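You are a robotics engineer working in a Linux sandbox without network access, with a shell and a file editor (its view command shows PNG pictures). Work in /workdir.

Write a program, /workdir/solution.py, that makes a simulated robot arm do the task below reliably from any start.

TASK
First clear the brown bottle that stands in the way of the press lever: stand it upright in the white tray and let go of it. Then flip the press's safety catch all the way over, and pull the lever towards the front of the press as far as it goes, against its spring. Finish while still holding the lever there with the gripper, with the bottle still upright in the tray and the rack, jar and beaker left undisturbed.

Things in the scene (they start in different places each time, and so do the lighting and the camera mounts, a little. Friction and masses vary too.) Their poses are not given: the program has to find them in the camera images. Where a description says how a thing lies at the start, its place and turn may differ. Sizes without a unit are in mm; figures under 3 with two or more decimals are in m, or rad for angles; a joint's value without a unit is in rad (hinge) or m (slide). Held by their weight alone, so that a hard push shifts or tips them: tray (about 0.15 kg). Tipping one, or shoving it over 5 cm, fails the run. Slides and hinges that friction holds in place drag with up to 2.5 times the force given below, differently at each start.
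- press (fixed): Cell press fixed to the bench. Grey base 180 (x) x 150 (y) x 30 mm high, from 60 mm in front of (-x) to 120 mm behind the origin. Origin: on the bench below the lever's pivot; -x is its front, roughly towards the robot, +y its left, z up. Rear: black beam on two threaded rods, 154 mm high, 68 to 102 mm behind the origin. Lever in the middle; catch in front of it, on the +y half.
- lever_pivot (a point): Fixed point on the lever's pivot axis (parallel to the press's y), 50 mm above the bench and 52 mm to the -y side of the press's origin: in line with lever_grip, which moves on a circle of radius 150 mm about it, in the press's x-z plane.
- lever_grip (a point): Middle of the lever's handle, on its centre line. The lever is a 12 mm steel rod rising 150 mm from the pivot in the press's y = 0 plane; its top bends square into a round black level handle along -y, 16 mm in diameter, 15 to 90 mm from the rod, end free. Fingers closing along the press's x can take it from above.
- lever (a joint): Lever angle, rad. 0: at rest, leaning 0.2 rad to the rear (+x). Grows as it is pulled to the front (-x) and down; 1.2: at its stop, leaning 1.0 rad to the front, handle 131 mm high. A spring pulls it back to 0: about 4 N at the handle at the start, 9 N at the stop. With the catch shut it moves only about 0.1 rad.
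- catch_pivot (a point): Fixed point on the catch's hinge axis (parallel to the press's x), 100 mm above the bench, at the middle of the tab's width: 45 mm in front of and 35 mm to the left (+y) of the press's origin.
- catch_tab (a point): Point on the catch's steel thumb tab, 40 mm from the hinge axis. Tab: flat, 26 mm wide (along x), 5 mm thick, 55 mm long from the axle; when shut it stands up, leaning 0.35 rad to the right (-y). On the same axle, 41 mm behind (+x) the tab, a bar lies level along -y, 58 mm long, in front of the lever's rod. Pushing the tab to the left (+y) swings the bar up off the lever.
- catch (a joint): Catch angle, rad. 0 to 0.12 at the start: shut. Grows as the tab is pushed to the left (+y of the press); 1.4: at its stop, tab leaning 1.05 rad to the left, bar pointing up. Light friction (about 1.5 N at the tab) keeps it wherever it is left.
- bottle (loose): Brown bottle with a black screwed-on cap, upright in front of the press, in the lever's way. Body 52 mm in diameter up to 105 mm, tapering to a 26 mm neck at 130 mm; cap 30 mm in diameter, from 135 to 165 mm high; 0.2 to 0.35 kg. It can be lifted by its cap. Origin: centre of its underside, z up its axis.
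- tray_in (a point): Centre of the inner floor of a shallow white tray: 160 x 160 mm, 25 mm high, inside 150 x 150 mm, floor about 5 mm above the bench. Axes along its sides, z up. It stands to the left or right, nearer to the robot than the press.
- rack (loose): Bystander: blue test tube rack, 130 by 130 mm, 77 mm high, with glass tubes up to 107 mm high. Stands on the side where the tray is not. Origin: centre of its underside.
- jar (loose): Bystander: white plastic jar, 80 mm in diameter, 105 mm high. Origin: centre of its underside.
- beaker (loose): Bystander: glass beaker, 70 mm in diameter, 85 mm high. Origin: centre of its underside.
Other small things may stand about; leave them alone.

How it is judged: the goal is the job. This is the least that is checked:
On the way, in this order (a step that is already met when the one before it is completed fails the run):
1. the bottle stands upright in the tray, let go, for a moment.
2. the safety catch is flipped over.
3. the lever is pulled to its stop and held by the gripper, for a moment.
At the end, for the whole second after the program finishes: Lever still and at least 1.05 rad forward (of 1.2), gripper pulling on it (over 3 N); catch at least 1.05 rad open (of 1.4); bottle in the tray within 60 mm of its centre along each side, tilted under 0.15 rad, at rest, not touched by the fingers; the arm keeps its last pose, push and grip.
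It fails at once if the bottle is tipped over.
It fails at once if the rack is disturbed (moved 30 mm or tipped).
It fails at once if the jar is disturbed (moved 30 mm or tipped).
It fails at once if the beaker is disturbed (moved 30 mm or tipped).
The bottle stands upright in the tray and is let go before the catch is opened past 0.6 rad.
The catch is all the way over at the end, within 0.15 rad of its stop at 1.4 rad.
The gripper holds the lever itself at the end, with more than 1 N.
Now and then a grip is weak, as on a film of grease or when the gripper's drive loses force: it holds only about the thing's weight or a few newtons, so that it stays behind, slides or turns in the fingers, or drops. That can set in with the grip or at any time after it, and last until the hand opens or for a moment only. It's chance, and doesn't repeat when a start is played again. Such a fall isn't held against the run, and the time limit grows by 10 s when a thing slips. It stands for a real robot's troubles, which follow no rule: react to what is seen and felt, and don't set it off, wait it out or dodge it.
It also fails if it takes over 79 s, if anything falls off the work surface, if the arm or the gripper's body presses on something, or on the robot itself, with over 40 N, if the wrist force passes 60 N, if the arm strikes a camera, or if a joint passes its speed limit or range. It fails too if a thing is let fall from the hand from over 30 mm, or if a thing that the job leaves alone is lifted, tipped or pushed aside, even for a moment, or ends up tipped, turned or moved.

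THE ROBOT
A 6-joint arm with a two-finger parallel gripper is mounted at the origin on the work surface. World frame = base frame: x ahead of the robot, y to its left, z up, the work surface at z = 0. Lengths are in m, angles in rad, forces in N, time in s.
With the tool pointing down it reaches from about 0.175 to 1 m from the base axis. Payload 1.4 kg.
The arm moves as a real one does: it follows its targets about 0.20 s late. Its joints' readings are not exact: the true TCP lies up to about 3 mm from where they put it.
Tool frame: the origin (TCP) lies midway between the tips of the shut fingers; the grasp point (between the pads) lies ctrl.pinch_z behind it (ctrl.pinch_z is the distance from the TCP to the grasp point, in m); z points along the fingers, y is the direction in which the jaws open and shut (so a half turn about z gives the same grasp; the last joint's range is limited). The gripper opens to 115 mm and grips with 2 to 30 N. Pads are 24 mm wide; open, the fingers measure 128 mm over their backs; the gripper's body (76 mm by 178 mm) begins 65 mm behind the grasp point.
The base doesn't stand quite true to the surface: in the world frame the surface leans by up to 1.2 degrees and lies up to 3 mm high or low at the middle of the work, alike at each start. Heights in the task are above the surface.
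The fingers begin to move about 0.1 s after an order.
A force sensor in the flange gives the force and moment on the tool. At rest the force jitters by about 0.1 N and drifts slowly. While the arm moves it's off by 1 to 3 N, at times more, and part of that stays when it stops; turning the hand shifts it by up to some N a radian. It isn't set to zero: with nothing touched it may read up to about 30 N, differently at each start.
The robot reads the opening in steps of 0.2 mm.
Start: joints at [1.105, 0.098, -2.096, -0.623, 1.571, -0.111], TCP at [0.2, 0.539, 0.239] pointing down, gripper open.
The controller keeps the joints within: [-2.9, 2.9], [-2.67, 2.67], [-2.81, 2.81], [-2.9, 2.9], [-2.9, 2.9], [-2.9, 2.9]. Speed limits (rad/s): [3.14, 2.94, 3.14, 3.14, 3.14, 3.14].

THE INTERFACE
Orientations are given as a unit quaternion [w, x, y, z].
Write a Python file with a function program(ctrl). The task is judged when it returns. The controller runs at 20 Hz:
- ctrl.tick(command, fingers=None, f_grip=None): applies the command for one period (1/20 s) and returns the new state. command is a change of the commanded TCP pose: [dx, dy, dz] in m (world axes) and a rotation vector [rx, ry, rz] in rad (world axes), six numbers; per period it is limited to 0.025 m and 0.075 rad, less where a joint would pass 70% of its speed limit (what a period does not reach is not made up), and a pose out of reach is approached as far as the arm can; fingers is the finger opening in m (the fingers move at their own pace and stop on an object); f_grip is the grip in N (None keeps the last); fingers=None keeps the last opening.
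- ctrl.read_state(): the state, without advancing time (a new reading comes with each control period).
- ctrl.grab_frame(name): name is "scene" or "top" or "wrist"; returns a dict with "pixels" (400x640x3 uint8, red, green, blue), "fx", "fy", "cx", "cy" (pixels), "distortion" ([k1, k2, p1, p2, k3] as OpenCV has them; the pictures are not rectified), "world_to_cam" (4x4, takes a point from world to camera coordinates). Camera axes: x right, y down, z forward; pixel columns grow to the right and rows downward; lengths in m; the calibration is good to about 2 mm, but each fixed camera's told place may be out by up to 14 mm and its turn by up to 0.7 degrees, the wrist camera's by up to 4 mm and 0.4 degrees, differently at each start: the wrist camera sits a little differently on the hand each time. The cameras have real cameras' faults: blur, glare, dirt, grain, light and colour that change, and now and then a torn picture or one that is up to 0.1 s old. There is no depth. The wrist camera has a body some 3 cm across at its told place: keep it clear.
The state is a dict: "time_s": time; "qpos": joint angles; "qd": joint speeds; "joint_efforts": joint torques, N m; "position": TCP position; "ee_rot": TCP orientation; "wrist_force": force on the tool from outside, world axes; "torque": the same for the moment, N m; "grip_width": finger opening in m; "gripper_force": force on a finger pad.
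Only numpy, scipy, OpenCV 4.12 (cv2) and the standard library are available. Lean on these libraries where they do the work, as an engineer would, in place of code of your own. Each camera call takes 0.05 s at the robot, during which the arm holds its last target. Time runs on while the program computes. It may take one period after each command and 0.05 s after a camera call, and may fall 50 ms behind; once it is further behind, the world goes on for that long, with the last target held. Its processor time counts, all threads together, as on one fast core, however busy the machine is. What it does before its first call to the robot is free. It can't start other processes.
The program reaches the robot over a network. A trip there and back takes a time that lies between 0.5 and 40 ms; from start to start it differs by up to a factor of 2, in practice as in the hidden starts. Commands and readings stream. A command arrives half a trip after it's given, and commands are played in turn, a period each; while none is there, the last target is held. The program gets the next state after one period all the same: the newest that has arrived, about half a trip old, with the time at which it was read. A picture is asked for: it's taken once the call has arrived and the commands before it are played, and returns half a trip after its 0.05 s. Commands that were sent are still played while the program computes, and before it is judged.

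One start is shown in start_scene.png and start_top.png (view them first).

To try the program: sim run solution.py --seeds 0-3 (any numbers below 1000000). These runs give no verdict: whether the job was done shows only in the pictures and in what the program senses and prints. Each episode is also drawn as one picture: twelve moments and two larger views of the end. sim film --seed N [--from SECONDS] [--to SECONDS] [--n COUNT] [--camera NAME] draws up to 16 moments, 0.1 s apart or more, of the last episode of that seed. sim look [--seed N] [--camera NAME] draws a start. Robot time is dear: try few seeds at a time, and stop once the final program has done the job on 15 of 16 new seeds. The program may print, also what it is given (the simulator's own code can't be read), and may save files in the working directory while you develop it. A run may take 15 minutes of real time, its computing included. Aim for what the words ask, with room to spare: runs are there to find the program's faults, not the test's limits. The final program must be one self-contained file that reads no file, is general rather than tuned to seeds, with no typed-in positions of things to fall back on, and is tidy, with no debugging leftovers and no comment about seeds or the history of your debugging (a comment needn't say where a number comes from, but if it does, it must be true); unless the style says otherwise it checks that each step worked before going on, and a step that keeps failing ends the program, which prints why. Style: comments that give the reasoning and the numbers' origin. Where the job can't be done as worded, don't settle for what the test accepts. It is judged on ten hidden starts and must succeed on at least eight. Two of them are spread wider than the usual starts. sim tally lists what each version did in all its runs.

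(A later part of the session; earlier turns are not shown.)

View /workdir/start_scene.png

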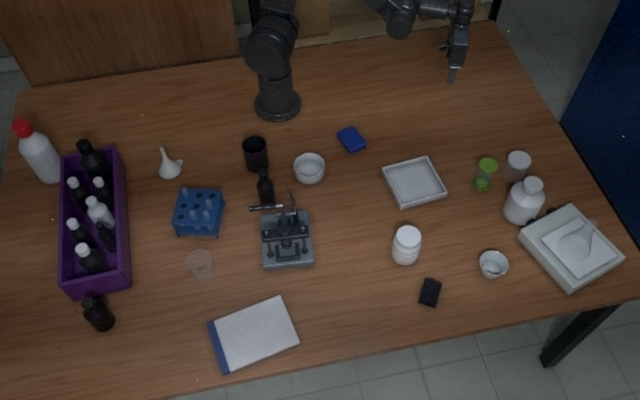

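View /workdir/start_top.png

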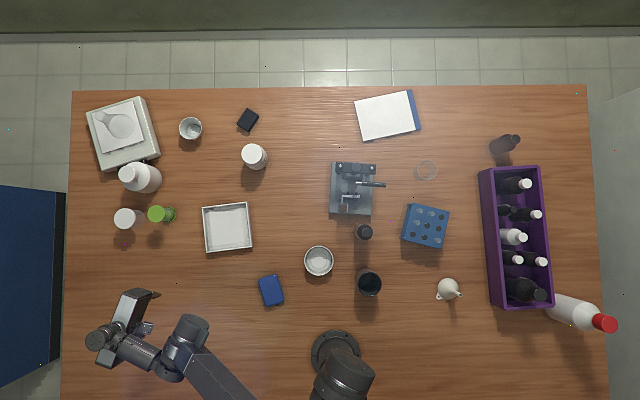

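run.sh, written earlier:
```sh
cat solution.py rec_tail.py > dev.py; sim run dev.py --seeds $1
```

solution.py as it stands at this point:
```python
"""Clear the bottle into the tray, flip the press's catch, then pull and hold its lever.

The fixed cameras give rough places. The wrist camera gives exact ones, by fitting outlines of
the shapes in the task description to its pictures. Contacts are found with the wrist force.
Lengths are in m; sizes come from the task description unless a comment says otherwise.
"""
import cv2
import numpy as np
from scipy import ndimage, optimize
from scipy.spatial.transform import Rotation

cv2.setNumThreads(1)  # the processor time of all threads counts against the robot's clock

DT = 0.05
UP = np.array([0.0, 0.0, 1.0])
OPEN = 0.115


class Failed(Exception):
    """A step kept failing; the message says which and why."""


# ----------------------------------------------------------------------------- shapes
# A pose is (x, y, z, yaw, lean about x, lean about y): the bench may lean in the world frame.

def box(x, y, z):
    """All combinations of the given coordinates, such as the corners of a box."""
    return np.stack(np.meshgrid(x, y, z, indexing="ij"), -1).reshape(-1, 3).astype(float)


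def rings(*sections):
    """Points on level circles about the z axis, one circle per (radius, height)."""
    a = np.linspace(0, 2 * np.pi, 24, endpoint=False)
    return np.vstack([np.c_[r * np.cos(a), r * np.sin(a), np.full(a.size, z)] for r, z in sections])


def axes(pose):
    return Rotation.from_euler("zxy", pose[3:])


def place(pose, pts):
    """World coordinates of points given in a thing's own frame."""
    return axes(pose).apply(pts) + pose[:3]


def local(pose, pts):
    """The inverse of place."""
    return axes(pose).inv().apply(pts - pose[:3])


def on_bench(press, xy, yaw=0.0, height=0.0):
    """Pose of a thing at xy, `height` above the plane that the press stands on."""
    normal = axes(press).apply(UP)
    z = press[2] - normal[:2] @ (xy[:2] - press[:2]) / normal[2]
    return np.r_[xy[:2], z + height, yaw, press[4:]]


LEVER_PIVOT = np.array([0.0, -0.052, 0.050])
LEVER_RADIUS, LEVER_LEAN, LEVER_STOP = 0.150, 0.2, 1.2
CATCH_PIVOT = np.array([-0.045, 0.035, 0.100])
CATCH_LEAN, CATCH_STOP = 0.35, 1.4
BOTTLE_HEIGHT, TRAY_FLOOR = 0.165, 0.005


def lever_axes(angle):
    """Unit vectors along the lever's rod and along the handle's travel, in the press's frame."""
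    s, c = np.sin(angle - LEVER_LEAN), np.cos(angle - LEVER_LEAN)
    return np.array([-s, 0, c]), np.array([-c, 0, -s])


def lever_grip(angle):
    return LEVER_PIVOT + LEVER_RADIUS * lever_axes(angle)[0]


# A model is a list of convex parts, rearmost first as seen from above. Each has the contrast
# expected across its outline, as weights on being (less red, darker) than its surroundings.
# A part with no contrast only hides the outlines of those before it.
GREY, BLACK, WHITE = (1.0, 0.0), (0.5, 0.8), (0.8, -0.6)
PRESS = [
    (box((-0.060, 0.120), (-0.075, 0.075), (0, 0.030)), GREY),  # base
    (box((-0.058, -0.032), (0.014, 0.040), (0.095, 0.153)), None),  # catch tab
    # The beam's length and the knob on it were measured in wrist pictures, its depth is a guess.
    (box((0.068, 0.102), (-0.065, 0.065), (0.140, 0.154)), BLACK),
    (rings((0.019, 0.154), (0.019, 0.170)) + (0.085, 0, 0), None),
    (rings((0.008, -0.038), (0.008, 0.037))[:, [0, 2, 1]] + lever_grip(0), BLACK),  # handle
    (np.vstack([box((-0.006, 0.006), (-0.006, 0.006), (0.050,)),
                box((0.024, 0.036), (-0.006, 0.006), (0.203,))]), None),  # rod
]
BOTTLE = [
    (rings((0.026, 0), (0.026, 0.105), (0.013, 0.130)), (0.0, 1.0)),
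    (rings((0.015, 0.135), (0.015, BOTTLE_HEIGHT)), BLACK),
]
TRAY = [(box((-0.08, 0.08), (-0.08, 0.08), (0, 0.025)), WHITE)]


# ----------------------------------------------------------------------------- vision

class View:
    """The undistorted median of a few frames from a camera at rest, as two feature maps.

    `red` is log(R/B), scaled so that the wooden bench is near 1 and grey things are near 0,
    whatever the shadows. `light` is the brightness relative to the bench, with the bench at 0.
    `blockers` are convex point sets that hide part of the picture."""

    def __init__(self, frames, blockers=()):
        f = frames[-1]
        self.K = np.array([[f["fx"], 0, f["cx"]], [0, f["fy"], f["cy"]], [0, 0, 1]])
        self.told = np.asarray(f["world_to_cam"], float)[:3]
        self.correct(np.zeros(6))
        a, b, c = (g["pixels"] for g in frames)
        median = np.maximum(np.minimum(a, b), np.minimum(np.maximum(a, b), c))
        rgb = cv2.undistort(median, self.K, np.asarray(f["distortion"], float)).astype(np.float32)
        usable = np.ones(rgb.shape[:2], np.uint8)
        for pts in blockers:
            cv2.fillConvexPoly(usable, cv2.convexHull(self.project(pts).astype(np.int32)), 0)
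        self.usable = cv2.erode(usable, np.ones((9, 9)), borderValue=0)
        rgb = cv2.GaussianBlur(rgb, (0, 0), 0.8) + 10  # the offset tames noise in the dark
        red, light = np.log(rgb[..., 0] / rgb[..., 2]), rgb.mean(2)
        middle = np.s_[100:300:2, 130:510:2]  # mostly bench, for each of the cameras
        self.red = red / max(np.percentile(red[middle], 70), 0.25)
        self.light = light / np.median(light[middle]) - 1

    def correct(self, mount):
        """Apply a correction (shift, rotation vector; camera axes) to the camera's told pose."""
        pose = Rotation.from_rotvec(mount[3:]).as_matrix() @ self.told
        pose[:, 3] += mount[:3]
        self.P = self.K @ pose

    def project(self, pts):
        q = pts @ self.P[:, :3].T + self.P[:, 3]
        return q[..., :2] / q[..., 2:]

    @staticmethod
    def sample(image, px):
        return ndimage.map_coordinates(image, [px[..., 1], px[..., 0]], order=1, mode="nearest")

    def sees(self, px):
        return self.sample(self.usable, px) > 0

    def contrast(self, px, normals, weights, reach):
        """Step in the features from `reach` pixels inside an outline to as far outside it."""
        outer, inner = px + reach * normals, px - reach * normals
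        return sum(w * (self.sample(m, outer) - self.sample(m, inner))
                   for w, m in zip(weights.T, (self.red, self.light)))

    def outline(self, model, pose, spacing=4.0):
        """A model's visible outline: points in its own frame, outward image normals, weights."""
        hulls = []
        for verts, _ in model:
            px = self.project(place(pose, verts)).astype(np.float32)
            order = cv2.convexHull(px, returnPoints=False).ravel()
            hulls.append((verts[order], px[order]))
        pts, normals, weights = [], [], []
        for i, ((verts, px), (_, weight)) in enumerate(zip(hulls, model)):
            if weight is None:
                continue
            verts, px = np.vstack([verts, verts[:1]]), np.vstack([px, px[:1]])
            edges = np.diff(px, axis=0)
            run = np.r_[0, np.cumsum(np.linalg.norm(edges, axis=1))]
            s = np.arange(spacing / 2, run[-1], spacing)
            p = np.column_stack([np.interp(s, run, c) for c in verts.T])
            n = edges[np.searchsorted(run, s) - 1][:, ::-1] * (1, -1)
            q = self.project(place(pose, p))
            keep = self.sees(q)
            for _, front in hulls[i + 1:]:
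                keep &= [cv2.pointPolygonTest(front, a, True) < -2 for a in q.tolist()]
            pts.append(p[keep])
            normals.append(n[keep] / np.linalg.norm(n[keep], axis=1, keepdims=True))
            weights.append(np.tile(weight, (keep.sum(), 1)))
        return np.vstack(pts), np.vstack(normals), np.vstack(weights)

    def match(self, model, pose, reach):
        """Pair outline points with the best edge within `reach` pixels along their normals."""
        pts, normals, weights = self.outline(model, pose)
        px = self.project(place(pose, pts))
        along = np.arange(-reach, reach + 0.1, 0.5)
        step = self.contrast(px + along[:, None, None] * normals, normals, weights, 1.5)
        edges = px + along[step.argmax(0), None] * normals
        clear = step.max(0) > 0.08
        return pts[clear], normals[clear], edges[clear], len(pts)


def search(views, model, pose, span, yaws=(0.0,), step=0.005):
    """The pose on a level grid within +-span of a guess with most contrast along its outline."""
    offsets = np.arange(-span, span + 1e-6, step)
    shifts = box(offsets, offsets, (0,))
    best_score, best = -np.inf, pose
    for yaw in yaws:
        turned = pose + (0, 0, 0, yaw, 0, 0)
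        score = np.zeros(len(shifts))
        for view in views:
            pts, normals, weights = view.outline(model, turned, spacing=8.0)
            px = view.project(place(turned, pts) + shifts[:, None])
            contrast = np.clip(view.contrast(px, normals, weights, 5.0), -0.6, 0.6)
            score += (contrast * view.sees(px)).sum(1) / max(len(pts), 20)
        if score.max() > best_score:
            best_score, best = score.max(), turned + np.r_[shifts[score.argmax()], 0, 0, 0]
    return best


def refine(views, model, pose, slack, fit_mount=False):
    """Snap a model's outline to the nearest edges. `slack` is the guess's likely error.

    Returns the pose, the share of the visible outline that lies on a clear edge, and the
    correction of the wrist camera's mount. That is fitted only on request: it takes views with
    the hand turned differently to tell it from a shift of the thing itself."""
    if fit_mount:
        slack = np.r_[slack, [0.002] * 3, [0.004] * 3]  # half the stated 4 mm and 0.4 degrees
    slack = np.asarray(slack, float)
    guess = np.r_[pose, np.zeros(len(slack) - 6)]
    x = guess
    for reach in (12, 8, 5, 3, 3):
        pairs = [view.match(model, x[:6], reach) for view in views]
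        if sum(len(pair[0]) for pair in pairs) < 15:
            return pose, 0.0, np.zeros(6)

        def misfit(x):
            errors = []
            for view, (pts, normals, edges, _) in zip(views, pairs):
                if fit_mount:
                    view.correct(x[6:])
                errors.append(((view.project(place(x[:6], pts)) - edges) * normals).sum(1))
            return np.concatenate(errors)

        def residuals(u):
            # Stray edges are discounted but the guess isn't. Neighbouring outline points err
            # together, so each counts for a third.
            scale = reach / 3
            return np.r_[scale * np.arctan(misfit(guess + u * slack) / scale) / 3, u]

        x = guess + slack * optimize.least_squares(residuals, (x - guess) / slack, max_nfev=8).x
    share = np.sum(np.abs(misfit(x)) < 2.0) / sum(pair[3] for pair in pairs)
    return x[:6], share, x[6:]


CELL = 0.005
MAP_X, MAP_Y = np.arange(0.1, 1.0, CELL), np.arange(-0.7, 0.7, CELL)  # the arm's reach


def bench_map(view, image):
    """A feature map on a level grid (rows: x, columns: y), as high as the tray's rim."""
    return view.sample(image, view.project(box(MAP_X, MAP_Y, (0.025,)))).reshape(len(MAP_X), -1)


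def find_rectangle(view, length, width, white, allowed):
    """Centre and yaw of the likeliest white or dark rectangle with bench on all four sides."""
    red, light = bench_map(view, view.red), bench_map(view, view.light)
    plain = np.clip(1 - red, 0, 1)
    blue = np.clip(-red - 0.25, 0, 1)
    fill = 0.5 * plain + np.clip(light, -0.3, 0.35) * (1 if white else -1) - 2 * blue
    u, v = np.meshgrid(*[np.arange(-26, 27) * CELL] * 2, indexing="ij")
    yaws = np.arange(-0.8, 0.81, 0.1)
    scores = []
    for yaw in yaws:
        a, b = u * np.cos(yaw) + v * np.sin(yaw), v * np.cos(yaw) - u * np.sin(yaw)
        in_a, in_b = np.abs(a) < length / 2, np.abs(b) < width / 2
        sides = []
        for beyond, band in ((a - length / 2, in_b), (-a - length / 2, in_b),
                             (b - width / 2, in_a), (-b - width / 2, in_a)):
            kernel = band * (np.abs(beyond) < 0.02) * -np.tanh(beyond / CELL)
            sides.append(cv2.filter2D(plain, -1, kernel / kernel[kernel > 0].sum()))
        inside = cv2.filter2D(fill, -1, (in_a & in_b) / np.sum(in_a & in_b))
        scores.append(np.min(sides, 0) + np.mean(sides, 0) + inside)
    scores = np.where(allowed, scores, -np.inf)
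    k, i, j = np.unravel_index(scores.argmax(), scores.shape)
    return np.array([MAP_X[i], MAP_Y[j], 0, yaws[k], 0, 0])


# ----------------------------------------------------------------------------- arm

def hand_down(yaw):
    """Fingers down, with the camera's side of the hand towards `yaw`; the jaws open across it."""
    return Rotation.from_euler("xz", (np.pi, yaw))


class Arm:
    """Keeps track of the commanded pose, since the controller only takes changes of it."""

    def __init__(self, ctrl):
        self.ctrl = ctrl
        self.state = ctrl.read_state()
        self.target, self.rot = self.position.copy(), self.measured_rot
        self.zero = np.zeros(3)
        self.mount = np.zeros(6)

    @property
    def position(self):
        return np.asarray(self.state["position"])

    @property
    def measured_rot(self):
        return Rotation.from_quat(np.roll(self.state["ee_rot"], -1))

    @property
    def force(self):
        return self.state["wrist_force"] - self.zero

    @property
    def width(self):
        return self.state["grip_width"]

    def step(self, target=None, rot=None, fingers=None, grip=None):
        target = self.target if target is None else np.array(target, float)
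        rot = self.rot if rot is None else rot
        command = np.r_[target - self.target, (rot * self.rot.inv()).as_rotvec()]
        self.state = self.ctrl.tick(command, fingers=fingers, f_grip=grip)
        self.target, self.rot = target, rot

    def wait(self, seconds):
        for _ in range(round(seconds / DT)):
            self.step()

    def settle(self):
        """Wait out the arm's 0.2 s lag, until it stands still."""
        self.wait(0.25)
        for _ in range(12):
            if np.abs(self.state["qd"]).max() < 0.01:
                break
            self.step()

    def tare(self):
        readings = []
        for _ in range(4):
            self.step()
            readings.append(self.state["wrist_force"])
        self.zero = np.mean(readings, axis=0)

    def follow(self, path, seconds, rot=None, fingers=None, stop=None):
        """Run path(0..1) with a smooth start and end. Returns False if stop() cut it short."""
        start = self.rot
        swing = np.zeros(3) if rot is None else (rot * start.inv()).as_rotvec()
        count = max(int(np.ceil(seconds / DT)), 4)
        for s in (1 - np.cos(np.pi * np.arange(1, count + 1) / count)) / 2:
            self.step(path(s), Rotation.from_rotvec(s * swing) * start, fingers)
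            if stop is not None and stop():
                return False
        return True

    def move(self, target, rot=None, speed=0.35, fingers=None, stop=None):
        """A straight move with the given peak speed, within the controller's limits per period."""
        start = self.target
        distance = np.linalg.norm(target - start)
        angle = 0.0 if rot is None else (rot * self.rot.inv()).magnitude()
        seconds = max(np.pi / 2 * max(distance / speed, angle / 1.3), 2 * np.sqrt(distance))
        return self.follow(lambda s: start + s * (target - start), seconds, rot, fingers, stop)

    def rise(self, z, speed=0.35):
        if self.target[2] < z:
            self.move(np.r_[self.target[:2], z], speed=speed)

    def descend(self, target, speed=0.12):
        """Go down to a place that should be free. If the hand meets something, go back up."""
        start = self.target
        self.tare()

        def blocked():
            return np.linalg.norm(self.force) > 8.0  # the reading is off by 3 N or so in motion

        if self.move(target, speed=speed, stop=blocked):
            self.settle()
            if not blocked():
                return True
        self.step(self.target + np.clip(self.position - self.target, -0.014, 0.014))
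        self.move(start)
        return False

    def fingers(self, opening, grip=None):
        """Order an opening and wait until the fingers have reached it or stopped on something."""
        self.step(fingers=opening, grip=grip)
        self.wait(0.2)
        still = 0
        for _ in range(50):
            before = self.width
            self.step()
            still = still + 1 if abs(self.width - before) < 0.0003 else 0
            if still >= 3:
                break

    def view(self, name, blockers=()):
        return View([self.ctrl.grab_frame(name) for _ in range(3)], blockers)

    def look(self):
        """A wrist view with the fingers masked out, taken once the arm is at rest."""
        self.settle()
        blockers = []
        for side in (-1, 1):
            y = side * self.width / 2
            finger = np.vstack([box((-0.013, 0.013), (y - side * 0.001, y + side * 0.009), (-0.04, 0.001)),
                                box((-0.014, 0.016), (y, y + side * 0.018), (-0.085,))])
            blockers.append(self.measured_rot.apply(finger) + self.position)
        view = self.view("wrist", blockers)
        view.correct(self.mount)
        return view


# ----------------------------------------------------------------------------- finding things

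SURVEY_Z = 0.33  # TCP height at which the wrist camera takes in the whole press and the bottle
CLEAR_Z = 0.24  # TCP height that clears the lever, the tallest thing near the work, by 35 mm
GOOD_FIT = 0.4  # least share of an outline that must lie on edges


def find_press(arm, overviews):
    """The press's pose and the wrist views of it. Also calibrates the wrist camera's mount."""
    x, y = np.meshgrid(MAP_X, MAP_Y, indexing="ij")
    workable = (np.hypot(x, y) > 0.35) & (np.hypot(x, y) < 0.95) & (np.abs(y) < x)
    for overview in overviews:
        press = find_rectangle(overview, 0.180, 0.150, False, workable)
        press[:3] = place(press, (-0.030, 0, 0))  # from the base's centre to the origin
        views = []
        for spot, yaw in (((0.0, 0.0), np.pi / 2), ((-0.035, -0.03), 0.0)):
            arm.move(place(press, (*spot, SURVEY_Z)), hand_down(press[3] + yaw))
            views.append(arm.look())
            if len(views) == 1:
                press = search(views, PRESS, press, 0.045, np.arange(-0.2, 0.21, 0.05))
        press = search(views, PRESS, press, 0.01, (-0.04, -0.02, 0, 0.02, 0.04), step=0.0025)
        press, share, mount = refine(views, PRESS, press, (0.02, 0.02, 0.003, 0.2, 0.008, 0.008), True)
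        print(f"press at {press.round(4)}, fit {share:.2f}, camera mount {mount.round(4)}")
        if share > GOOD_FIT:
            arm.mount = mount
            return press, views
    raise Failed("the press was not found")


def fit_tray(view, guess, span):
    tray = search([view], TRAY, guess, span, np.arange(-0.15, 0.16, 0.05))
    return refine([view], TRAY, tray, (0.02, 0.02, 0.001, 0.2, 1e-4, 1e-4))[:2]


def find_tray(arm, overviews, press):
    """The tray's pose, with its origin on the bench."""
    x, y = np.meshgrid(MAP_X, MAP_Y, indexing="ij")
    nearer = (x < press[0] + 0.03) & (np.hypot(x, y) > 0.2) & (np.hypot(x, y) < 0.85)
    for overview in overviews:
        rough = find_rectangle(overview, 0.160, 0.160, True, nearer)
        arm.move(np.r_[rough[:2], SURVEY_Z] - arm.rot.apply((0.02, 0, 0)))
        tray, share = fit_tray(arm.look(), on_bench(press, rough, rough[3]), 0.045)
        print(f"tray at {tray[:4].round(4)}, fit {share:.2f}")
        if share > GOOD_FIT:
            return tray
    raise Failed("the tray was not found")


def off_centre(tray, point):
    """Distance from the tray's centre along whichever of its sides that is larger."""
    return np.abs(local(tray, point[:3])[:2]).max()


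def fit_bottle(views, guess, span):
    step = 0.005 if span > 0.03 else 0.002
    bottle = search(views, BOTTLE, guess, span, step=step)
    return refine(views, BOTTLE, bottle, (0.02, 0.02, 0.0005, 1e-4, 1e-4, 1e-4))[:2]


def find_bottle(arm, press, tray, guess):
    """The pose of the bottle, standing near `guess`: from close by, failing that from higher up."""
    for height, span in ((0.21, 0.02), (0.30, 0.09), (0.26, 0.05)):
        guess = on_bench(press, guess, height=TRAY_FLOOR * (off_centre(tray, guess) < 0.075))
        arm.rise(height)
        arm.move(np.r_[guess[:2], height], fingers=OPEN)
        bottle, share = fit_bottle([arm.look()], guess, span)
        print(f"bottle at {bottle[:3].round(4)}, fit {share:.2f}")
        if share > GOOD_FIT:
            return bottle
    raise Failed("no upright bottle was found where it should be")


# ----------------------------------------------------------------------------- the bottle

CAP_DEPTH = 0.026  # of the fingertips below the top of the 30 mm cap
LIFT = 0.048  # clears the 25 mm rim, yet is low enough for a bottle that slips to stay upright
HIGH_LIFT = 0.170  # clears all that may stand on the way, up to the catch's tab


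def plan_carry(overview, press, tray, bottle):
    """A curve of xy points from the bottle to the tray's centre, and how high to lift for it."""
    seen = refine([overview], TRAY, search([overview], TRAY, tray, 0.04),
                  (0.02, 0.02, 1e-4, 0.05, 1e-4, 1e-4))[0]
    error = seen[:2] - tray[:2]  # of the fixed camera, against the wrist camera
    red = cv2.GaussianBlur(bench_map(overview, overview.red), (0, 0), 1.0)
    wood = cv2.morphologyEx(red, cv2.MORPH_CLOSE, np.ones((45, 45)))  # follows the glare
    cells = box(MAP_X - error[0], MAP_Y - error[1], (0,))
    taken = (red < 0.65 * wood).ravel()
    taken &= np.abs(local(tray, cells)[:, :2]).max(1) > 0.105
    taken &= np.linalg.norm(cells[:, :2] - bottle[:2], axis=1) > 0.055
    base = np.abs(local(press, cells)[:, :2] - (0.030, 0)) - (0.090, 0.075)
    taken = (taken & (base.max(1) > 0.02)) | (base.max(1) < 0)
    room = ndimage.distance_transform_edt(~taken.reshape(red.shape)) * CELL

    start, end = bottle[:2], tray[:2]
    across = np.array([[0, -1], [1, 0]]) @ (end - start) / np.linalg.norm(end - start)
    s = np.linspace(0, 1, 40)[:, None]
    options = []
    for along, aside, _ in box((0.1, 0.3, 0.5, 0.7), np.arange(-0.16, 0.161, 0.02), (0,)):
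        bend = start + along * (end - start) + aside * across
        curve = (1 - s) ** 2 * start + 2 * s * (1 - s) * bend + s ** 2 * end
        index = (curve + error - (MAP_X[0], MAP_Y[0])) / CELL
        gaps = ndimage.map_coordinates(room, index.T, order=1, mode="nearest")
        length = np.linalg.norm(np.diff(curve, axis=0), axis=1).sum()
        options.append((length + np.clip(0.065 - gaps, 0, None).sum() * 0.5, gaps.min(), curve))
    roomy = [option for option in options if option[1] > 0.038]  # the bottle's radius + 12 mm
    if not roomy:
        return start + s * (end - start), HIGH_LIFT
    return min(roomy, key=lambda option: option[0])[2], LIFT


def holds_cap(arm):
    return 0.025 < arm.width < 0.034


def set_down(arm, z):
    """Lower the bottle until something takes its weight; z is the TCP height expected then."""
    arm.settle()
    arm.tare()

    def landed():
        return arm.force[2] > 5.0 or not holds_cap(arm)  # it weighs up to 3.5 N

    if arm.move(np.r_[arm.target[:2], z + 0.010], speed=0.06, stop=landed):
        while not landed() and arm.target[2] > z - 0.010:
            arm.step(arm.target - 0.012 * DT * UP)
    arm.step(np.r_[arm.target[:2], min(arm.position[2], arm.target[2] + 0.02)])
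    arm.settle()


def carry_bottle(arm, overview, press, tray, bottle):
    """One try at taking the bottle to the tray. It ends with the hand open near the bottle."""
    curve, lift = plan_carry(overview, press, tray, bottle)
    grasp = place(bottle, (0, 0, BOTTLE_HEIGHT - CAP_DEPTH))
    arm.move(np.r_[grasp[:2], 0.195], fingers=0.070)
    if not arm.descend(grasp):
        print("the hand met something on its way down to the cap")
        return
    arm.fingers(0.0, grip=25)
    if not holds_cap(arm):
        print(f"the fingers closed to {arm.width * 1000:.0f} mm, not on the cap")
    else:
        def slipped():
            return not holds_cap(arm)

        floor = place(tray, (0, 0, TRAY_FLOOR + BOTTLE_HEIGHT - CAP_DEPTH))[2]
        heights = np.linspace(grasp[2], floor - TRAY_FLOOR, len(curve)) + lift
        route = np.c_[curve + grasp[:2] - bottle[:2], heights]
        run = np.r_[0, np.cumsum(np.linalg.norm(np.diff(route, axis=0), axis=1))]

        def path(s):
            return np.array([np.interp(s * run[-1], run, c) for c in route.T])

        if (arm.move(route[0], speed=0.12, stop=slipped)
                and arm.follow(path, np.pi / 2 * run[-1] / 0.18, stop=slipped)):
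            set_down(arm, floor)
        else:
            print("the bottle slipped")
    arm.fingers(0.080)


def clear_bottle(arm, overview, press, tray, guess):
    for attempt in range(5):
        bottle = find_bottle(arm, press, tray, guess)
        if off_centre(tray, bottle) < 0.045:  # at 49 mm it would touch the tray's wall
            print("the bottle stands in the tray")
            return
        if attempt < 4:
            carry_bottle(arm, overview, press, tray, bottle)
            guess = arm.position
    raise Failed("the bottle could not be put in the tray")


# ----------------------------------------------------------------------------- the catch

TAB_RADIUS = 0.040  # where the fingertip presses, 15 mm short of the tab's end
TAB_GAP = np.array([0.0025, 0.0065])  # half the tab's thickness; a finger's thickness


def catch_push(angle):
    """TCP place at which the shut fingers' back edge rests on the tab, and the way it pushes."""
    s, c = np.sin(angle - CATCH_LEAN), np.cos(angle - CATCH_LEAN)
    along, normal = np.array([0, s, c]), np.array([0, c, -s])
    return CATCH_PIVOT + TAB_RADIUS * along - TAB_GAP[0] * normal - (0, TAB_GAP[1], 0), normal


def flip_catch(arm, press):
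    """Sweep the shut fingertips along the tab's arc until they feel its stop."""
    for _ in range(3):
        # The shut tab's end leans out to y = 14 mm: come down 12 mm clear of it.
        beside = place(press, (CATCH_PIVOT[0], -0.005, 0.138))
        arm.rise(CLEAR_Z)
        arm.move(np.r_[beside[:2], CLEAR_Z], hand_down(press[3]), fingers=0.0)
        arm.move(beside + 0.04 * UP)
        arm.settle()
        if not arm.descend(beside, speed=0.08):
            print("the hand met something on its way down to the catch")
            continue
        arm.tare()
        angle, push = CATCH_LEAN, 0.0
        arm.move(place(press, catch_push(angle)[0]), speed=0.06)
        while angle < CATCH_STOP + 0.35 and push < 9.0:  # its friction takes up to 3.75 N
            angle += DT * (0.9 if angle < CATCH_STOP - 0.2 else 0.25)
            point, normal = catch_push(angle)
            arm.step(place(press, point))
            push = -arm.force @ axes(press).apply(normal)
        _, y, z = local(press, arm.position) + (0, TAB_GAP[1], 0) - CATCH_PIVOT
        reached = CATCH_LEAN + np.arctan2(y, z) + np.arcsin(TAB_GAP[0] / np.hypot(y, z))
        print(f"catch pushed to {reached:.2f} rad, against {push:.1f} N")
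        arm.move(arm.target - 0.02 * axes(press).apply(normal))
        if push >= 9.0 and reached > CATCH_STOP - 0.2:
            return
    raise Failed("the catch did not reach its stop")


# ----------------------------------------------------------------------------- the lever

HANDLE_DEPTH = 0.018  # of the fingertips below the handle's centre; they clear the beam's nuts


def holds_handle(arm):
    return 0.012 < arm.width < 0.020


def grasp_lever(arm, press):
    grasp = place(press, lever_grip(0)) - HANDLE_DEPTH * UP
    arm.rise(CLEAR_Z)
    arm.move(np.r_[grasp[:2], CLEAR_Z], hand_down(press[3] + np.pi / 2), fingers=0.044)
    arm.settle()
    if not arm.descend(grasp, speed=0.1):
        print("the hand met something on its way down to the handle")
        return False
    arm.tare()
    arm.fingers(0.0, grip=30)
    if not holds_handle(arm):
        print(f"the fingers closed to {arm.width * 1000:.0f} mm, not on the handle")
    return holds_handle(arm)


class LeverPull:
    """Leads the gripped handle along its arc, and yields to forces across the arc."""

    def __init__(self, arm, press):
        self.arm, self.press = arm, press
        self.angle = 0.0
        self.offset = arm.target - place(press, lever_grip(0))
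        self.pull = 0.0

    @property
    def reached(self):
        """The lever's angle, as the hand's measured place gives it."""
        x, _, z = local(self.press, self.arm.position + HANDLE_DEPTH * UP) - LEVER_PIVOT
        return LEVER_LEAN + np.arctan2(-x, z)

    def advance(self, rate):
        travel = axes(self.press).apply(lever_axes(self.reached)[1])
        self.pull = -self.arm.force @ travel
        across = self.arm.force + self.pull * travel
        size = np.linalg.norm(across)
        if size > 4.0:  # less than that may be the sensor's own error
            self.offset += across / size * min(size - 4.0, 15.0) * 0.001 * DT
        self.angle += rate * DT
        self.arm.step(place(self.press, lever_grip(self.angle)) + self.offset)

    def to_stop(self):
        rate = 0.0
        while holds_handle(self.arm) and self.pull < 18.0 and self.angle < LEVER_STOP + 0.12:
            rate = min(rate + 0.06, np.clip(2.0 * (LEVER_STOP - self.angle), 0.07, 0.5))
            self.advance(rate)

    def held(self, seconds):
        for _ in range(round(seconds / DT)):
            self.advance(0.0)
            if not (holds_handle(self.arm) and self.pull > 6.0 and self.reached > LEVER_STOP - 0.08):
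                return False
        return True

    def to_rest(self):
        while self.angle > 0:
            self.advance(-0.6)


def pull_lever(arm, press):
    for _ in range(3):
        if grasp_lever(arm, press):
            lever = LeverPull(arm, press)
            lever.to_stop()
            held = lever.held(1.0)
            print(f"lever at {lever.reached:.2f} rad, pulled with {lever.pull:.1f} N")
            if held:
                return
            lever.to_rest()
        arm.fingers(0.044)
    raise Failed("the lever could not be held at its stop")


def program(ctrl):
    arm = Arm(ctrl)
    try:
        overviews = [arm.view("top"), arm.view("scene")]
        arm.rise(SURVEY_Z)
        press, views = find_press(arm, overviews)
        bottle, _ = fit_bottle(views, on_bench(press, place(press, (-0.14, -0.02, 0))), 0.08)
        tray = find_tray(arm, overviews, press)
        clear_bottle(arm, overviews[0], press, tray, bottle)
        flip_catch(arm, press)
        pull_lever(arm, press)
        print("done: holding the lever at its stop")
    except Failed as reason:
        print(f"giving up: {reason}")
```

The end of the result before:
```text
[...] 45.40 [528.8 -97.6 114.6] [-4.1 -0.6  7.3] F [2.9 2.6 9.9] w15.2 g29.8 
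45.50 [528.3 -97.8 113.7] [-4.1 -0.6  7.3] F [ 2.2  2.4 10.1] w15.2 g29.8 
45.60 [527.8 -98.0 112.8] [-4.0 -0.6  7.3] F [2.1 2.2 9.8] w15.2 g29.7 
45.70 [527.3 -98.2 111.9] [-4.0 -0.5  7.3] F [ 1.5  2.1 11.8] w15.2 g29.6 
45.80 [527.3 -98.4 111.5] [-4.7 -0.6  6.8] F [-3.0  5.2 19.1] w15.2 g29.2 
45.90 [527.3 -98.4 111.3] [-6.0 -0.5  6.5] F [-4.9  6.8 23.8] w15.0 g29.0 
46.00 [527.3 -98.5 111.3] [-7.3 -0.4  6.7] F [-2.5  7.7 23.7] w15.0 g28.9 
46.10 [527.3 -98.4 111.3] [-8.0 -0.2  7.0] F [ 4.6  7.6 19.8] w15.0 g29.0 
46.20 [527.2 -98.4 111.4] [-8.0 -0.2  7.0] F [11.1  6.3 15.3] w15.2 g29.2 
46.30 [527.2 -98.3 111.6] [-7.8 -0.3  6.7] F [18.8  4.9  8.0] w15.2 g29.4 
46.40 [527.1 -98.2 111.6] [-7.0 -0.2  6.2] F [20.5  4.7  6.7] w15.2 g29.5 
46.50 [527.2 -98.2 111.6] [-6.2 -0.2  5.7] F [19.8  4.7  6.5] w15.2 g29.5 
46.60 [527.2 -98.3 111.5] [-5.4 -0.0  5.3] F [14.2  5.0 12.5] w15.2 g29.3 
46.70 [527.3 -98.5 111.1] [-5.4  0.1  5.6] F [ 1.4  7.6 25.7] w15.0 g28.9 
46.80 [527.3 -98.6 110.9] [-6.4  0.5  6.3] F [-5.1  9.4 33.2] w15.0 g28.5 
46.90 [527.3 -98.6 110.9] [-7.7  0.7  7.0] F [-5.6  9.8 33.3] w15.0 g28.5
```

```bash
cd /workdir; cat > rep.py <<'E'
import pickle,sys,re,numpy as np,cv2
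import solution as S
from scipy.spatial.transform import Rotation
np.set_printoptions(precision=4,suppress=True,linewidth=200)
def nums(s): return np.array([float(x) for x in s.split()])
def load(fn):
    L=pickle.load(open(fn,'rb'))
    m=[m for t,m in L['msgs'] if m.startswith('press at')][-1]; a=re.findall(r'\[(.*?)\]',m,re.S); press,mount=nums(a[0]),nums(a[1])
    V=[]
    for i in range(0,len(L['frames']),3):
        n,k,_=L['frames'][i]; fr=[f[2] for f in L['frames'][i:i+3]]
        class C:
            def read_state(s): return L['ticks'][max(k-1,0)][3]
            def tick(s,*a,**k): return s.read_state()
            def grab_frame(s,n): return fr.pop(0)
        rgb=fr[-1]
        arm=S.Arm(C()); arm.mount=mount
        v=arm.look() if n=='wrist' else arm.view(n)
        v.rgb=cv2.undistort(rgb['pixels'],v.K,rgb['distortion']); v.t=arm.state['time_s']; v.name=n; v.pos=arm.position; V.append(v)
    return L,press,V
def draw(v,items):
    im=v.rgb[...,::-1].copy(); im[v.usable==0]//=2
    for m,p in items:
        a,n,w=v.outline(m,p)
        for q in v.project(S.place(p,a)) if len(a) else []: cv2.circle(im,tuple(np.round(q).astype(int)),0,(0,255,0),-1)
    return im
E
cat > t5.py <<'E'
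from rep import *
L,press,V=load('data/r_4481634494.pkl')
ims=[draw(v,[(S.PRESS,press)]) for v in V[2:5]]
for v in V[5:]:
    g=S.on_bench(press,v.pos,height=.005*(v.t>25)); b,q=S.fit_bottle([v],g,.02); print(b,q); ims.append(draw(v,[(S.BOTTLE,b)]))
cv2.imwrite('m.png',np.vstack([np.hstack(ims[i:i+2]) for i in range(0,6,2)]))
for t in L['ticks']:
    s=t[3]
    if s['time_s']>41 and round(s['time_s']*20)%6==0:
        p=S.local(press,s['position']+.018*S.UP)-S.LEVER_PIVOT; print(round(s['time_s'],1),p,np.hypot(p[0],p[2]).round(4),(.2+np.arctan2(-p[0],p[2])).round(3), (Rotation.from_quat(np.roll(s['ee_rot'],-1))*S.hand_down(press[3]+np.pi/2).inv()).as_rotvec())
E
python3 t5.py
```

View /workdir/m.png

```text
[ 0.5237 -0.0844 -0.0002  0.      0.0023 -0.0063] 0.5445544554455446
[ 0.5225 -0.083  -0.0002  0.      0.0023 -0.0063] 0.53
[ 0.4547  0.2673  0.0052  0.      0.0023 -0.0063] 0.5922330097087378
41.1 [0.0295 0.0003 0.148 ] 0.1509 0.004 [ 0.0009  0.0029 -0.0003]
41.4 [0.0286 0.0005 0.1484] 0.1511 0.009 [ 0.002   0.0021 -0.0004]
41.7 [0.0158 0.0005 0.1509] 0.1517 0.095 [ 0.0024  0.0002 -0.0004]
42.0 [-0.0044  0.0003  0.1527] 0.1528 0.229 [ 0.0044 -0.0047  0.0006]
42.3 [-0.0251  0.      0.1517] 0.1537 0.364 [ 0.005  -0.0097  0.0015]
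42.6 [-0.0458 -0.0002  0.1469] 0.1539 0.502 [ 0.005  -0.0127  0.0019]
42.9 [-0.0666 -0.0003  0.1378] 0.1531 0.65 [ 0.0045 -0.0123  0.0016]
43.2 [-0.0856 -0.0005  0.1255] 0.1519 0.798 [ 0.0043 -0.012   0.0015]
43.5 [-0.1016 -0.0007  0.1124] 0.1515 0.935 [ 0.0036 -0.014   0.0015]
43.8 [-0.1117 -0.0008  0.1014] 0.1509 1.034 [ 0.0032 -0.0129  0.0011]
44.1 [-0.1167 -0.0008  0.0951] 0.1506 1.087 [ 0.0028 -0.0124  0.0011]
44.4 [-0.1193 -0.0009  0.0916] 0.1504 1.116 [ 0.0026 -0.0122  0.001 ]
44.7 [-0.1212 -0.0009  0.0889] 0.1503 1.138 [ 0.0025 -0.0121  0.001 ]
45.0 [-0.123  -0.0009  0.0862] 0.1502 1.159 [ 0.0023 -0.0119  0.0009]
45.3 [-0.1247 -0.0009  0.0837] 0.1501 1.18 [ 0.0022 -0.0121  0.001 ]
45.6 [-0.1264 -0.0009  0.0809] 0.15 1.201 [ 0.0022 -0.012   0.0009]
45.9 [-0.127  -0.0011  0.0795] 0.1498 1.212 [ 0.0016 -0.0156  0.0016]
46.2 [-0.127  -0.001   0.0795] 0.1499 1.212 [ 0.0025 -0.0223  0.0023]
46.5 [-0.127  -0.0009  0.0797] 0.15 1.21 [ 0.0028 -0.0235  0.0023]
46.8 [-0.127  -0.0013  0.0791] 0.1496 1.214 [ 0.0018 -0.0227  0.0016]
```

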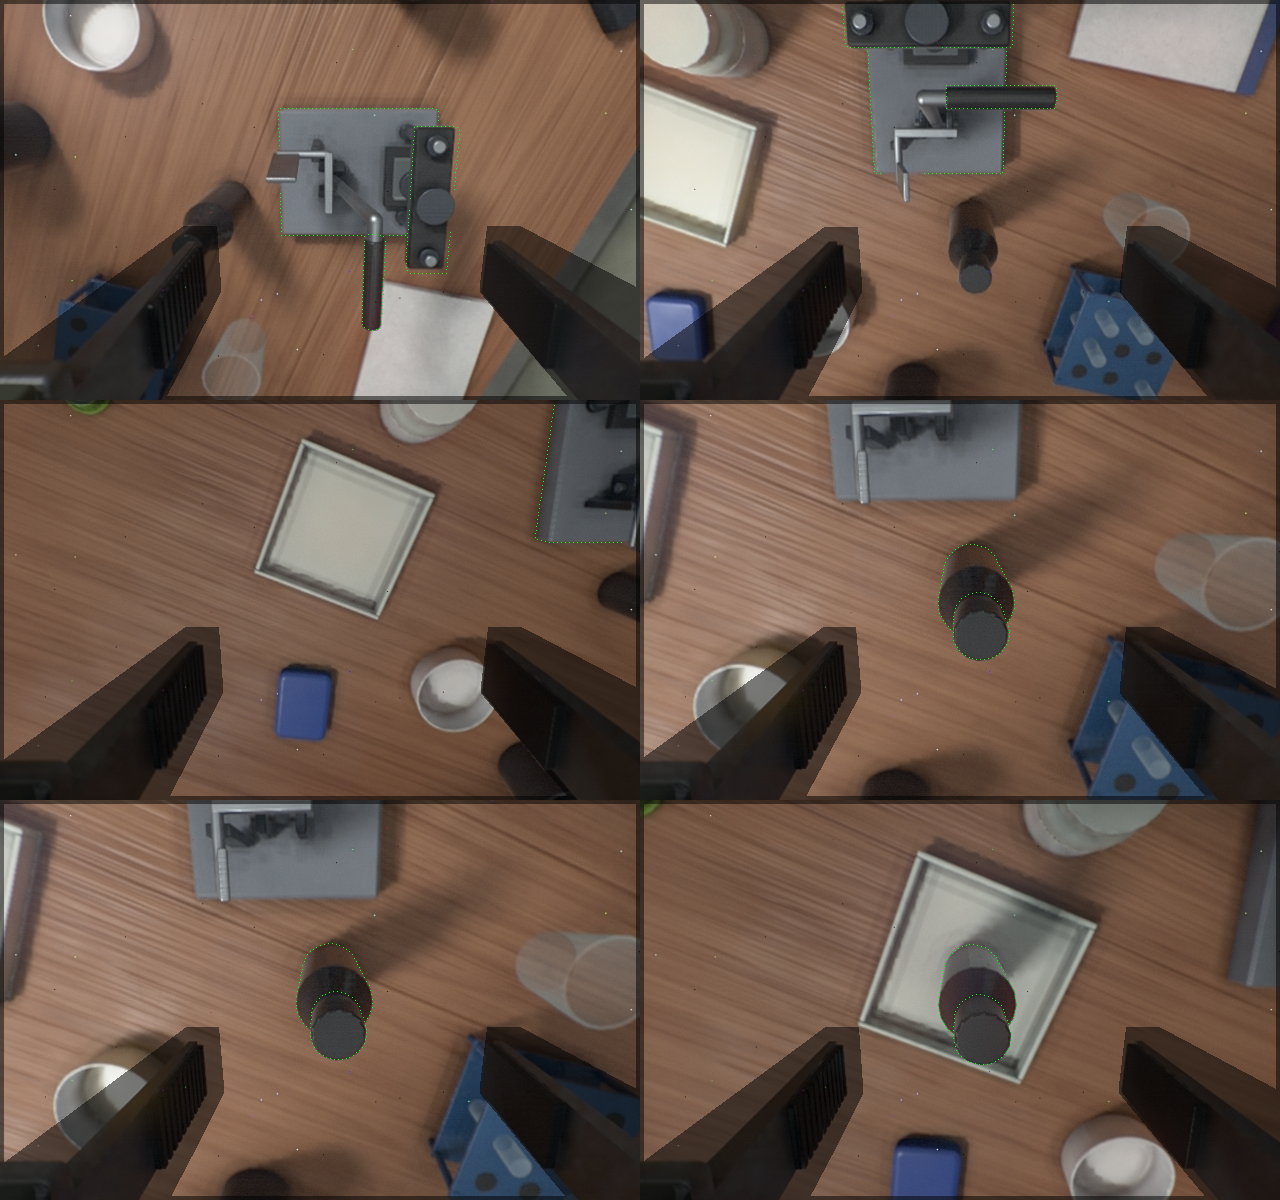

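```bash
cd /workdir; cat > ed.py <<'E'
s=open('solution.py').read()
def rep(a,b):
    global s
    assert s.count(a)==1,a
    s=s.replace(a,b)
def between(a,b,new):
    global s
    i=s.index(a); j=s.index(b,i); s=s[:i]+new+s[j:]
rep('''            for _, front in hulls[i + 1:]:
                keep &= [cv2.pointPolygonTest(front, a, True) < -2 for a in q.tolist()]
''','''            for j, (_, other) in enumerate(hulls):
                dark = model[j][1] is not None and model[j][1][1] > 0
                if j > i or (j < i and dark):  # hidden, or lost against a dark part behind it
                    keep &= [cv2.pointPolygonTest(other, a, True) < -2 for a in q.tolist()]
''')
rep('''    def descend(self, target, speed=0.12):
        """Go down to a place that should be free. If the hand meets something, go back up."""
        start = self.target
        self.tare()
''','''    def descend(self, target, speed=0.12):
        """Go down to a place that should be free. If the hand meets something, go back up."""
        self.settle()
        self.tare()
        if np.linalg.norm(self.position - self.target) > 0.003:
            self.target = self.position.copy()  # the controller has cut some command short
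        start = self.target
''')
between('def find_bottle(','# ----------------------------------------------------------------------------- the bottle','''def find_bottle(arm, press, tray, guess, sure):
    """The pose of the bottle, standing near `guess`, from a close look.

    A wider search from higher up comes first unless the guess is `sure`, and after a miss."""
    for wide in (not sure, True):
        for height, span in ((0.29, 0.08), (0.21, 0.02))[0 if wide else 1:]:
            arm.rise(height)
            arm.move(np.r_[guess[:2], height], fingers=OPEN)
            arm.fingers(OPEN)
            floor = TRAY_FLOOR * (off_centre(tray, guess) < 0.075)
            bottle, share = fit_bottle([arm.look()], on_bench(press, guess, height=floor), span)
            print(f"bottle at {bottle[:3].round(4)}, fit {share:.2f}")
            if share > GOOD_FIT:
                guess = bottle
        if share > GOOD_FIT:
            return bottle
    raise Failed("no upright bottle was found where it should be")


''')
rep('''        """Order an opening and wait until the fingers have reached it or stopped on something."""
''','''        """Order an opening and wait until the fingers have reached it or stopped on something."""
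        if abs(self.width - opening) < 0.002:
            return
''')
rep('''LIFT = 0.048  # clears the 25 mm rim, yet is low enough for a bottle that slips to stay upright
''','''CAP_GRIP = 25.0
# Low, so that a bottle that slips has a short fall, but enough for one that has slid to the
# fingertips (CAP_DEPTH) to clear the tray's 25 mm rim.
LIFT = 0.053
''')
between('def set_down(','# ----------------------------------------------------------------------------- the catch','''def set_down(arm, z):
    """Lower the bottle until something takes its weight; z is the TCP height expected then.

    It may have slid in the fingers, so the whole last stretch is slow: the arm, about 6 N/mm
    stiff and 0.2 s late, presses with some 20 N before it stops."""
    if arm.target[2] > z + LIFT + 0.01:
        arm.move(np.r_[arm.target[:2], z + LIFT], speed=0.15)
    arm.settle()
    arm.tare()
    while holds_cap(arm) and arm.force[2] < 4.5 and arm.target[2] > z - 0.012:  # weight: < 3.5 N
        arm.step(arm.target - 0.018 * DT * UP)
    arm.step(np.r_[arm.target[:2], arm.position[2]])
    arm.settle()


def carry_bottle(arm, overview, press, tray, bottle):
    """One try at taking the bottle to the tray, which ends with the hand open.

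    Returns where the bottle should now be, and whether that is sure."""
    curve, lift = plan_carry(overview, press, tray, bottle)
    grasp = place(bottle, (0, 0, BOTTLE_HEIGHT - CAP_DEPTH))
    arm.move(np.r_[grasp[:2], 0.195], fingers=0.070)
    if not arm.descend(grasp):
        print("the hand met something on its way down to the cap")
        return bottle, False
    arm.fingers(0.0, grip=CAP_GRIP)
    if not holds_cap(arm) or arm.weak(CAP_GRIP):
        print(f"no firm grip on the cap; the fingers are {arm.width * 1000:.0f} mm apart")
        arm.fingers(0.080)
        return bottle, True

    def standing_height(xy):
        """TCP height with the held bottle standing at xy."""
        floor = TRAY_FLOOR * (off_centre(tray, np.r_[xy[:2], 0]) < 0.075)
        return on_bench(press, xy, height=floor + BOTTLE_HEIGHT - CAP_DEPTH)[2]

    def must_stop():
        # With a weak grip the bottle is put down at once, unless that would be on the tray's
        # rim (49 to 106 mm from its centre, for this bottle) or on something in the way.
        foot = np.r_[arm.target[:2], tray[2]]
        free = lift == LIFT and not 0.040 < off_centre(tray, foot) < 0.115
        return not holds_cap(arm) or (arm.weak(CAP_GRIP) and free)

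    heights = [on_bench(press, xy, height=lift + BOTTLE_HEIGHT - CAP_DEPTH)[2] for xy in curve]
    route = np.c_[curve + grasp[:2] - bottle[:2], heights]
    run = np.r_[0, np.cumsum(np.linalg.norm(np.diff(route, axis=0), axis=1))]

    def path(s):
        return np.array([np.interp(s * run[-1], run, c) for c in route.T])

    # Below about 0.3 m/s a dropped bottle hasn't the energy to tip over its own edge.
    if not (arm.move(route[0], speed=0.12, stop=must_stop)
            and arm.follow(path, max(np.pi / 2 * run[-1] / 0.18, 0.6), stop=must_stop)):
        print("the grip on the bottle has gone weak" if holds_cap(arm) else "the bottle slipped out")
    last_held = arm.position
    if holds_cap(arm):
        set_down(arm, standing_height(arm.target))
        last_held = arm.position
    sure = holds_cap(arm)
    arm.fingers(0.080)
    return last_held, sure


def clear_bottle(arm, overview, press, tray, guess, sure):
    for tries_left in range(4, -1, -1):
        bottle = find_bottle(arm, press, tray, guess, sure)
        if off_centre(tray, bottle) < 0.045:  # at 49 mm it would touch the tray's wall
            print("the bottle stands in the tray")
            return
        if tries_left:
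            guess, sure = carry_bottle(arm, overview, press, tray, bottle)
    raise Failed("the bottle could not be put in the tray")


''')
rep('''    def step(self, target=None''','''    def weak(self, grip):
        """Whether the pads press with clearly less than the ordered grip."""
        return self.state["gripper_force"] < 0.65 * grip

    def step(self, target=None''')
between('        arm.move(beside + 0.04 * UP)','    raise Failed("the catch did','''        if not arm.descend(beside):
            print("the hand met something on its way down to the catch")
            continue
        arm.tare()
        angle, pushes, stopped = CATCH_LEAN, [], False
        arm.move(place(press, catch_push(angle)[0]), speed=0.06)
        while angle < CATCH_STOP + 0.35 and not stopped:
            angle += DT * (0.9 if angle < CATCH_STOP - 0.2 else 0.25)
            point, normal = catch_push(angle)
            arm.step(place(press, point))
            pushes.append(-arm.force @ axes(press).apply(normal))
            # The median is the hinge's friction plus the sensor's error; the stop comes on top.
            stopped = pushes[-1] > min(np.median(pushes) + 6.0, 14.0)
        _, y, z = local(press, arm.position) + (0, TAB_GAP[1], 0) - CATCH_PIVOT
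        reached = CATCH_LEAN + np.arctan2(y, z) + np.arcsin(TAB_GAP[0] / np.hypot(y, z))
        print(f"catch pushed to {reached:.2f} rad, against {pushes[-1]:.1f} N")
        arm.move(arm.target - 0.02 * axes(press).apply(normal))
        if stopped and reached > CATCH_STOP - 0.2:  # 0.2 rad is 8 mm of error at the fingertip
            return
''')
between('HANDLE_DEPTH =','def program(','''HANDLE_DEPTH = 0.018  # of the fingertips below the handle's centre; they clear the beam's nuts
HANDLE_GRIP = 30.0  # at the stop the spring may load the rear finger with 9 N / cos(1.0) = 17 N
GRASP_ANGLE = 0.03  # 4.5 mm early: the jaws then draw the lever off its rest, not into it


def holds_handle(arm):
    return 0.012 < arm.width < 0.020 and not arm.weak(HANDLE_GRIP)


def grasp_lever(arm, press):
    grasp = place(press, lever_grip(GRASP_ANGLE)) - HANDLE_DEPTH * UP
    arm.rise(CLEAR_Z)
    arm.move(np.r_[grasp[:2], CLEAR_Z], hand_down(press[3] + np.pi / 2), fingers=0.048)
    if not arm.descend(grasp):
        print("the hand met something on its way down to the handle")
        return False
    arm.tare()
    arm.fingers(0.0, grip=HANDLE_GRIP)
    if not holds_handle(arm):
        print(f"no firm grip on the handle; the fingers are {arm.width * 1000:.0f} mm apart")
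    return holds_handle(arm)


class LeverPull:
    """Leads the gripped handle along its arc. The hand stays upright: the handle turns in it."""

    def __init__(self, arm, press):
        self.arm, self.press = arm, press
        self.angle = GRASP_ANGLE
        self.offset = arm.target - place(press, lever_grip(self.angle))

    @property
    def reached(self):
        """The lever's angle, as the hand's measured place gives it."""
        x, _, z = local(self.press, self.arm.position + HANDLE_DEPTH * UP) - LEVER_PIVOT
        return LEVER_LEAN + np.arctan2(-x, z)

    @property
    def travel(self):
        return axes(self.press).apply(lever_axes(self.reached)[1])

    @property
    def pull(self):
        return -self.arm.force @ self.travel

    def advance(self, rate):
        """Move on along the arc for one period, yielding to force across it."""
        across = self.arm.force + self.pull * self.travel
        size = np.linalg.norm(across)
        if size > 4.0:  # less than that may be the sensor's own error
            # 0.5 mm/s per N is half the gain at which the stiff, late arm would oscillate.
            self.offset += across / size * min(size - 4.0, 20.0) * 0.0005 * DT
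        self.angle += rate * DT
        self.arm.step(place(self.press, lever_grip(self.angle)) + self.offset)

    def to_stop(self):
        """Pull, slowly at the end, until the force is well above the spring's 9 N."""
        rate = 0.0
        while holds_handle(self.arm) and self.angle < LEVER_STOP + 0.2:
            if self.pull > (17.0 if self.reached > LEVER_STOP - 0.08 else 26.0):
                return True
            rate = min(rate + 0.06, np.clip(2.5 * (LEVER_STOP + 0.03 - self.angle), 0.07, 0.5))
            self.advance(rate)
        return False

    def held(self, seconds):
        """Stand still, and tell whether the lever stayed firmly held at its stop."""
        for _ in range(round(seconds / DT)):
            self.arm.step()
            if not (holds_handle(self.arm) and self.pull > 6.0 and self.reached > LEVER_STOP - 0.08):
                return False
        return True

    def to_rest(self):
        """Lead the lever back, so that it doesn't snap back when the hand opens."""
        while self.angle > 0.08 and self.arm.width > 0.008:
            self.advance(-0.6)
        self.arm.settle()


def pull_lever(arm, press):
    for _ in range(4):
        if grasp_lever(arm, press):
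            lever = LeverPull(arm, press)
            held = lever.to_stop() and lever.held(1.0)
            print(f"lever at {lever.reached:.2f} rad, pulled with {lever.pull:.1f} N, "
                  f"gripped with {arm.state['gripper_force']:.0f} N")
            if held:
                return
            lever.to_rest()
        arm.fingers(0.048)
    raise Failed("the lever could not be held at its stop")


''')
rep('''        bottle, _ = fit_bottle(views, on_bench(press, place(press, (-0.14, -0.02, 0))), 0.08)
''','''        # The handle sweeps over the bench up to 134 mm in front of the press's origin, from 0 to
        # 90 mm to its right, and the base ends at 60 mm: the bottle in its way stands about there.
        bottle, share = fit_bottle(views, on_bench(press, place(press, (-0.14, -0.04, 0))), 0.08)
''')
rep("tray, bottle)\n        flip","tray, bottle, share > GOOD_FIT)\n        flip")
open('solution.py','w').write(s)
E
python3 ed.py; cat > t5.py <<'E'
from rep import *
L,press,V=load('data/r_4481634494.pkl')
print(S.refine(V[2:4],S.PRESS,press,(0.02, 0.02, 0.003, 0.2, 0.008, 0.008), True))
print(S.fit_bottle(V[2:4],S.on_bench(press,S.place(press,(-.14,-.04,0))),.08))
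rng=np.random.default_rng(0)
for v in V[5:]:
    g=S.on_bench(press,v.pos,height=.005*(v.t>25)); print(S.fit_bottle([v],g,.02))
    q=[]
    for i in range(60):
        g2=g.copy(); g2[:2]+=rng.uniform(-.1,.1,2); b,s=S.fit_bottle([v],g2,.02)
        if np.linalg.norm(b[:2]-g[:2])>.006: q.append((round(s,2),round(np.linalg.norm(b[:2]-g[:2]),3)))
    print(np.array(sorted(q)[-6:]).tolist())
E
python3 t5.py
```

```text
(array([ 0.6249,  0.    ,  0.0012,  0.3992,  0.003 , -0.0093]), np.float64(0.8384074941451991), array([-0.0022,  0.002 ,  0.0003, -0.0023, -0.0026, -0.0003]))
(array([ 0.5242, -0.0844, -0.0002, -0.    ,  0.0023, -0.0063]), np.float64(0.7070707070707071))
(array([ 0.5238, -0.0844, -0.0002,  0.    ,  0.0023, -0.0063]), np.float64(0.68))
[[0.29, 0.026], [0.3, 0.024], [0.31, 0.025], [0.36, 0.153], [0.39, 0.153], [0.4, 0.153]]
(array([ 0.5225, -0.083 , -0.0002,  0.    ,  0.0023, -0.0063]), np.float64(0.6891891891891891))
[[0.21, 0.105], [0.22, 0.112], [0.23, 0.043], [0.26, 0.099], [0.31, 0.024], [0.31, 0.024]]
(array([ 0.4546,  0.2674,  0.0052, -0.    ,  0.0023, -0.0063]), np.float64(0.7662337662337663))
[[0.3, 0.023], [0.32, 0.105], [0.32, 0.105], [0.32, 0.106], [0.34, 0.104], [0.36, 0.054]]
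```

```bash
cd /workdir; sed -i 's/^GOOD_FIT = 0.4 /GOOD_FIT = 0.45 /' solution.py; sh run.sh 2-5
```

```text
seed 2: ran (43.03 s, 0.61 s of it while the program computed)
  peaks (forces smoothed over 0.04 s; joint_speed as a share of its limit): {'wrist_N': 25.9, 'joint_speed': 0.44}
  printed:
      7.4 press at [ 0.6777  0.025  -0.0033  0.1433  0.002  -0.0064], fit 0.84, camera mount [ 0.0014  0.0023  0.0021 -0.0022  0.0016 -0.0002]
     10.0 tray at [ 0.483  -0.3071 -0.0044 -0.1761], fit 1.00
     12.1 bottle at [ 0.5599 -0.0183 -0.0042], fit 0.68
     24.3 bottle at [ 4.823e-01 -3.067e-01 -2.000e-04], fit 0.85
     24.3 the bottle stands in the tray
     31.3 catch pushed to 1.24 rad, against 10.0 N
     41.7 lever at 1.20 rad, pulled with 20.5 N, gripped with 30 N
     41.7 done: holding the lever at its stop
    data/r_4671736320.pkl
seed 3: ran (42.63 s, 0.61 s of it while the program computed)
  peaks (forces smoothed over 0.04 s; joint_speed as a share of its limit): {'wrist_N': 28.1, 'joint_speed': 0.45}
  printed:
      7.4 press at [ 0.6391  0.0217  0.0016 -0.0912  0.0047 -0.0052], fit 0.78, camera mount [-0.0003  0.0012 -0.0004 -0.0006 -0.0017 -0.0005]
      9.8 tray at [ 5.277e-01 -2.517e-01  4.000e-04  8.700e-03], fit 1.00
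     11.7 bottle at [ 0.5073 -0.0047  0.0008], fit 0.61
     23.6 bottle at [ 0.5272 -0.2514  0.0047], fit 0.88
     23.6 the bottle stands in the tray
     30.7 catch pushed to 1.36 rad, against 8.4 N
     41.3 lever at 1.21 rad, pulled with 21.1 N, gripped with 30 N
     41.3 done: holding the lever at its stop
    data/r_4671334866.pkl
seed 4: ran (43.99 s, 0.6 s of it while the program computed)
  peaks (forces smoothed over 0.04 s; joint_speed as a share of its limit): {'wrist_N': 26.64, 'joint_speed': 0.44}
  printed:
      7.1 press at [ 0.6554  0.1129 -0.0017  0.0196  0.0039 -0.0059], fit 0.78, camera mount [-0.0004  0.0006  0.001   0.0002 -0.001  -0.0002]
      9.8 tray at [ 0.4158  0.3991 -0.0014 -0.0063], fit 1.00
     12.2 bottle at [ 0.5351  0.0695 -0.0027], fit 0.77
     24.9 bottle at [0.4158 0.3991 0.0029], fit 0.71
     24.9 the bottle stands in the tray
     32.0 catch pushed to 1.27 rad, against 8.9 N
     42.7 lever at 1.22 rad, pulled with 21.2 N, gripped with 30 N
     42.7 done: holding the lever at its stop
    data/r_4672295096.pkl
seed 5: ran (42.98 s, 0.61 s of it while the program computed)
  peaks (forces smoothed over 0.04 s; joint_speed as a share of its limit): {'wrist_N': 32.0, 'joint_speed': 0.45}
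  printed:
      7.4 press at [ 0.6031 -0.0374 -0.0007 -0.3751  0.003  -0.0058], fit 0.83, camera mount [ 0.0004 -0.0007  0.0001  0.0024  0.001   0.0002]
      9.7 tray at [ 0.5224 -0.3143 -0.0013 -0.135 ], fit 1.00
     11.7 bottle at [ 0.4679 -0.0285 -0.0015], fit 0.77
     24.1 bottle at [ 0.5219 -0.314   0.003 ], fit 0.81
     24.1 the bottle stands in the tray
     31.2 catch pushed to 1.31 rad, against 11.4 N
     41.7 lever at 1.21 rad, pulled with 22.7 N, gripped with 29 N
     41.7 done: holding the lever at its stop
    data/r_4672323081.pkl
seed 2 drawn, picture: /workdir/pics/film_9_2.png
seed 3 drawn, picture: /workdir/pics/film_9_3.png
seed 4 drawn, picture: /workdir/pics/film_9_4.png
seed 5 drawn, picture: /workdir/pics/film_9_5.png
4 run
```

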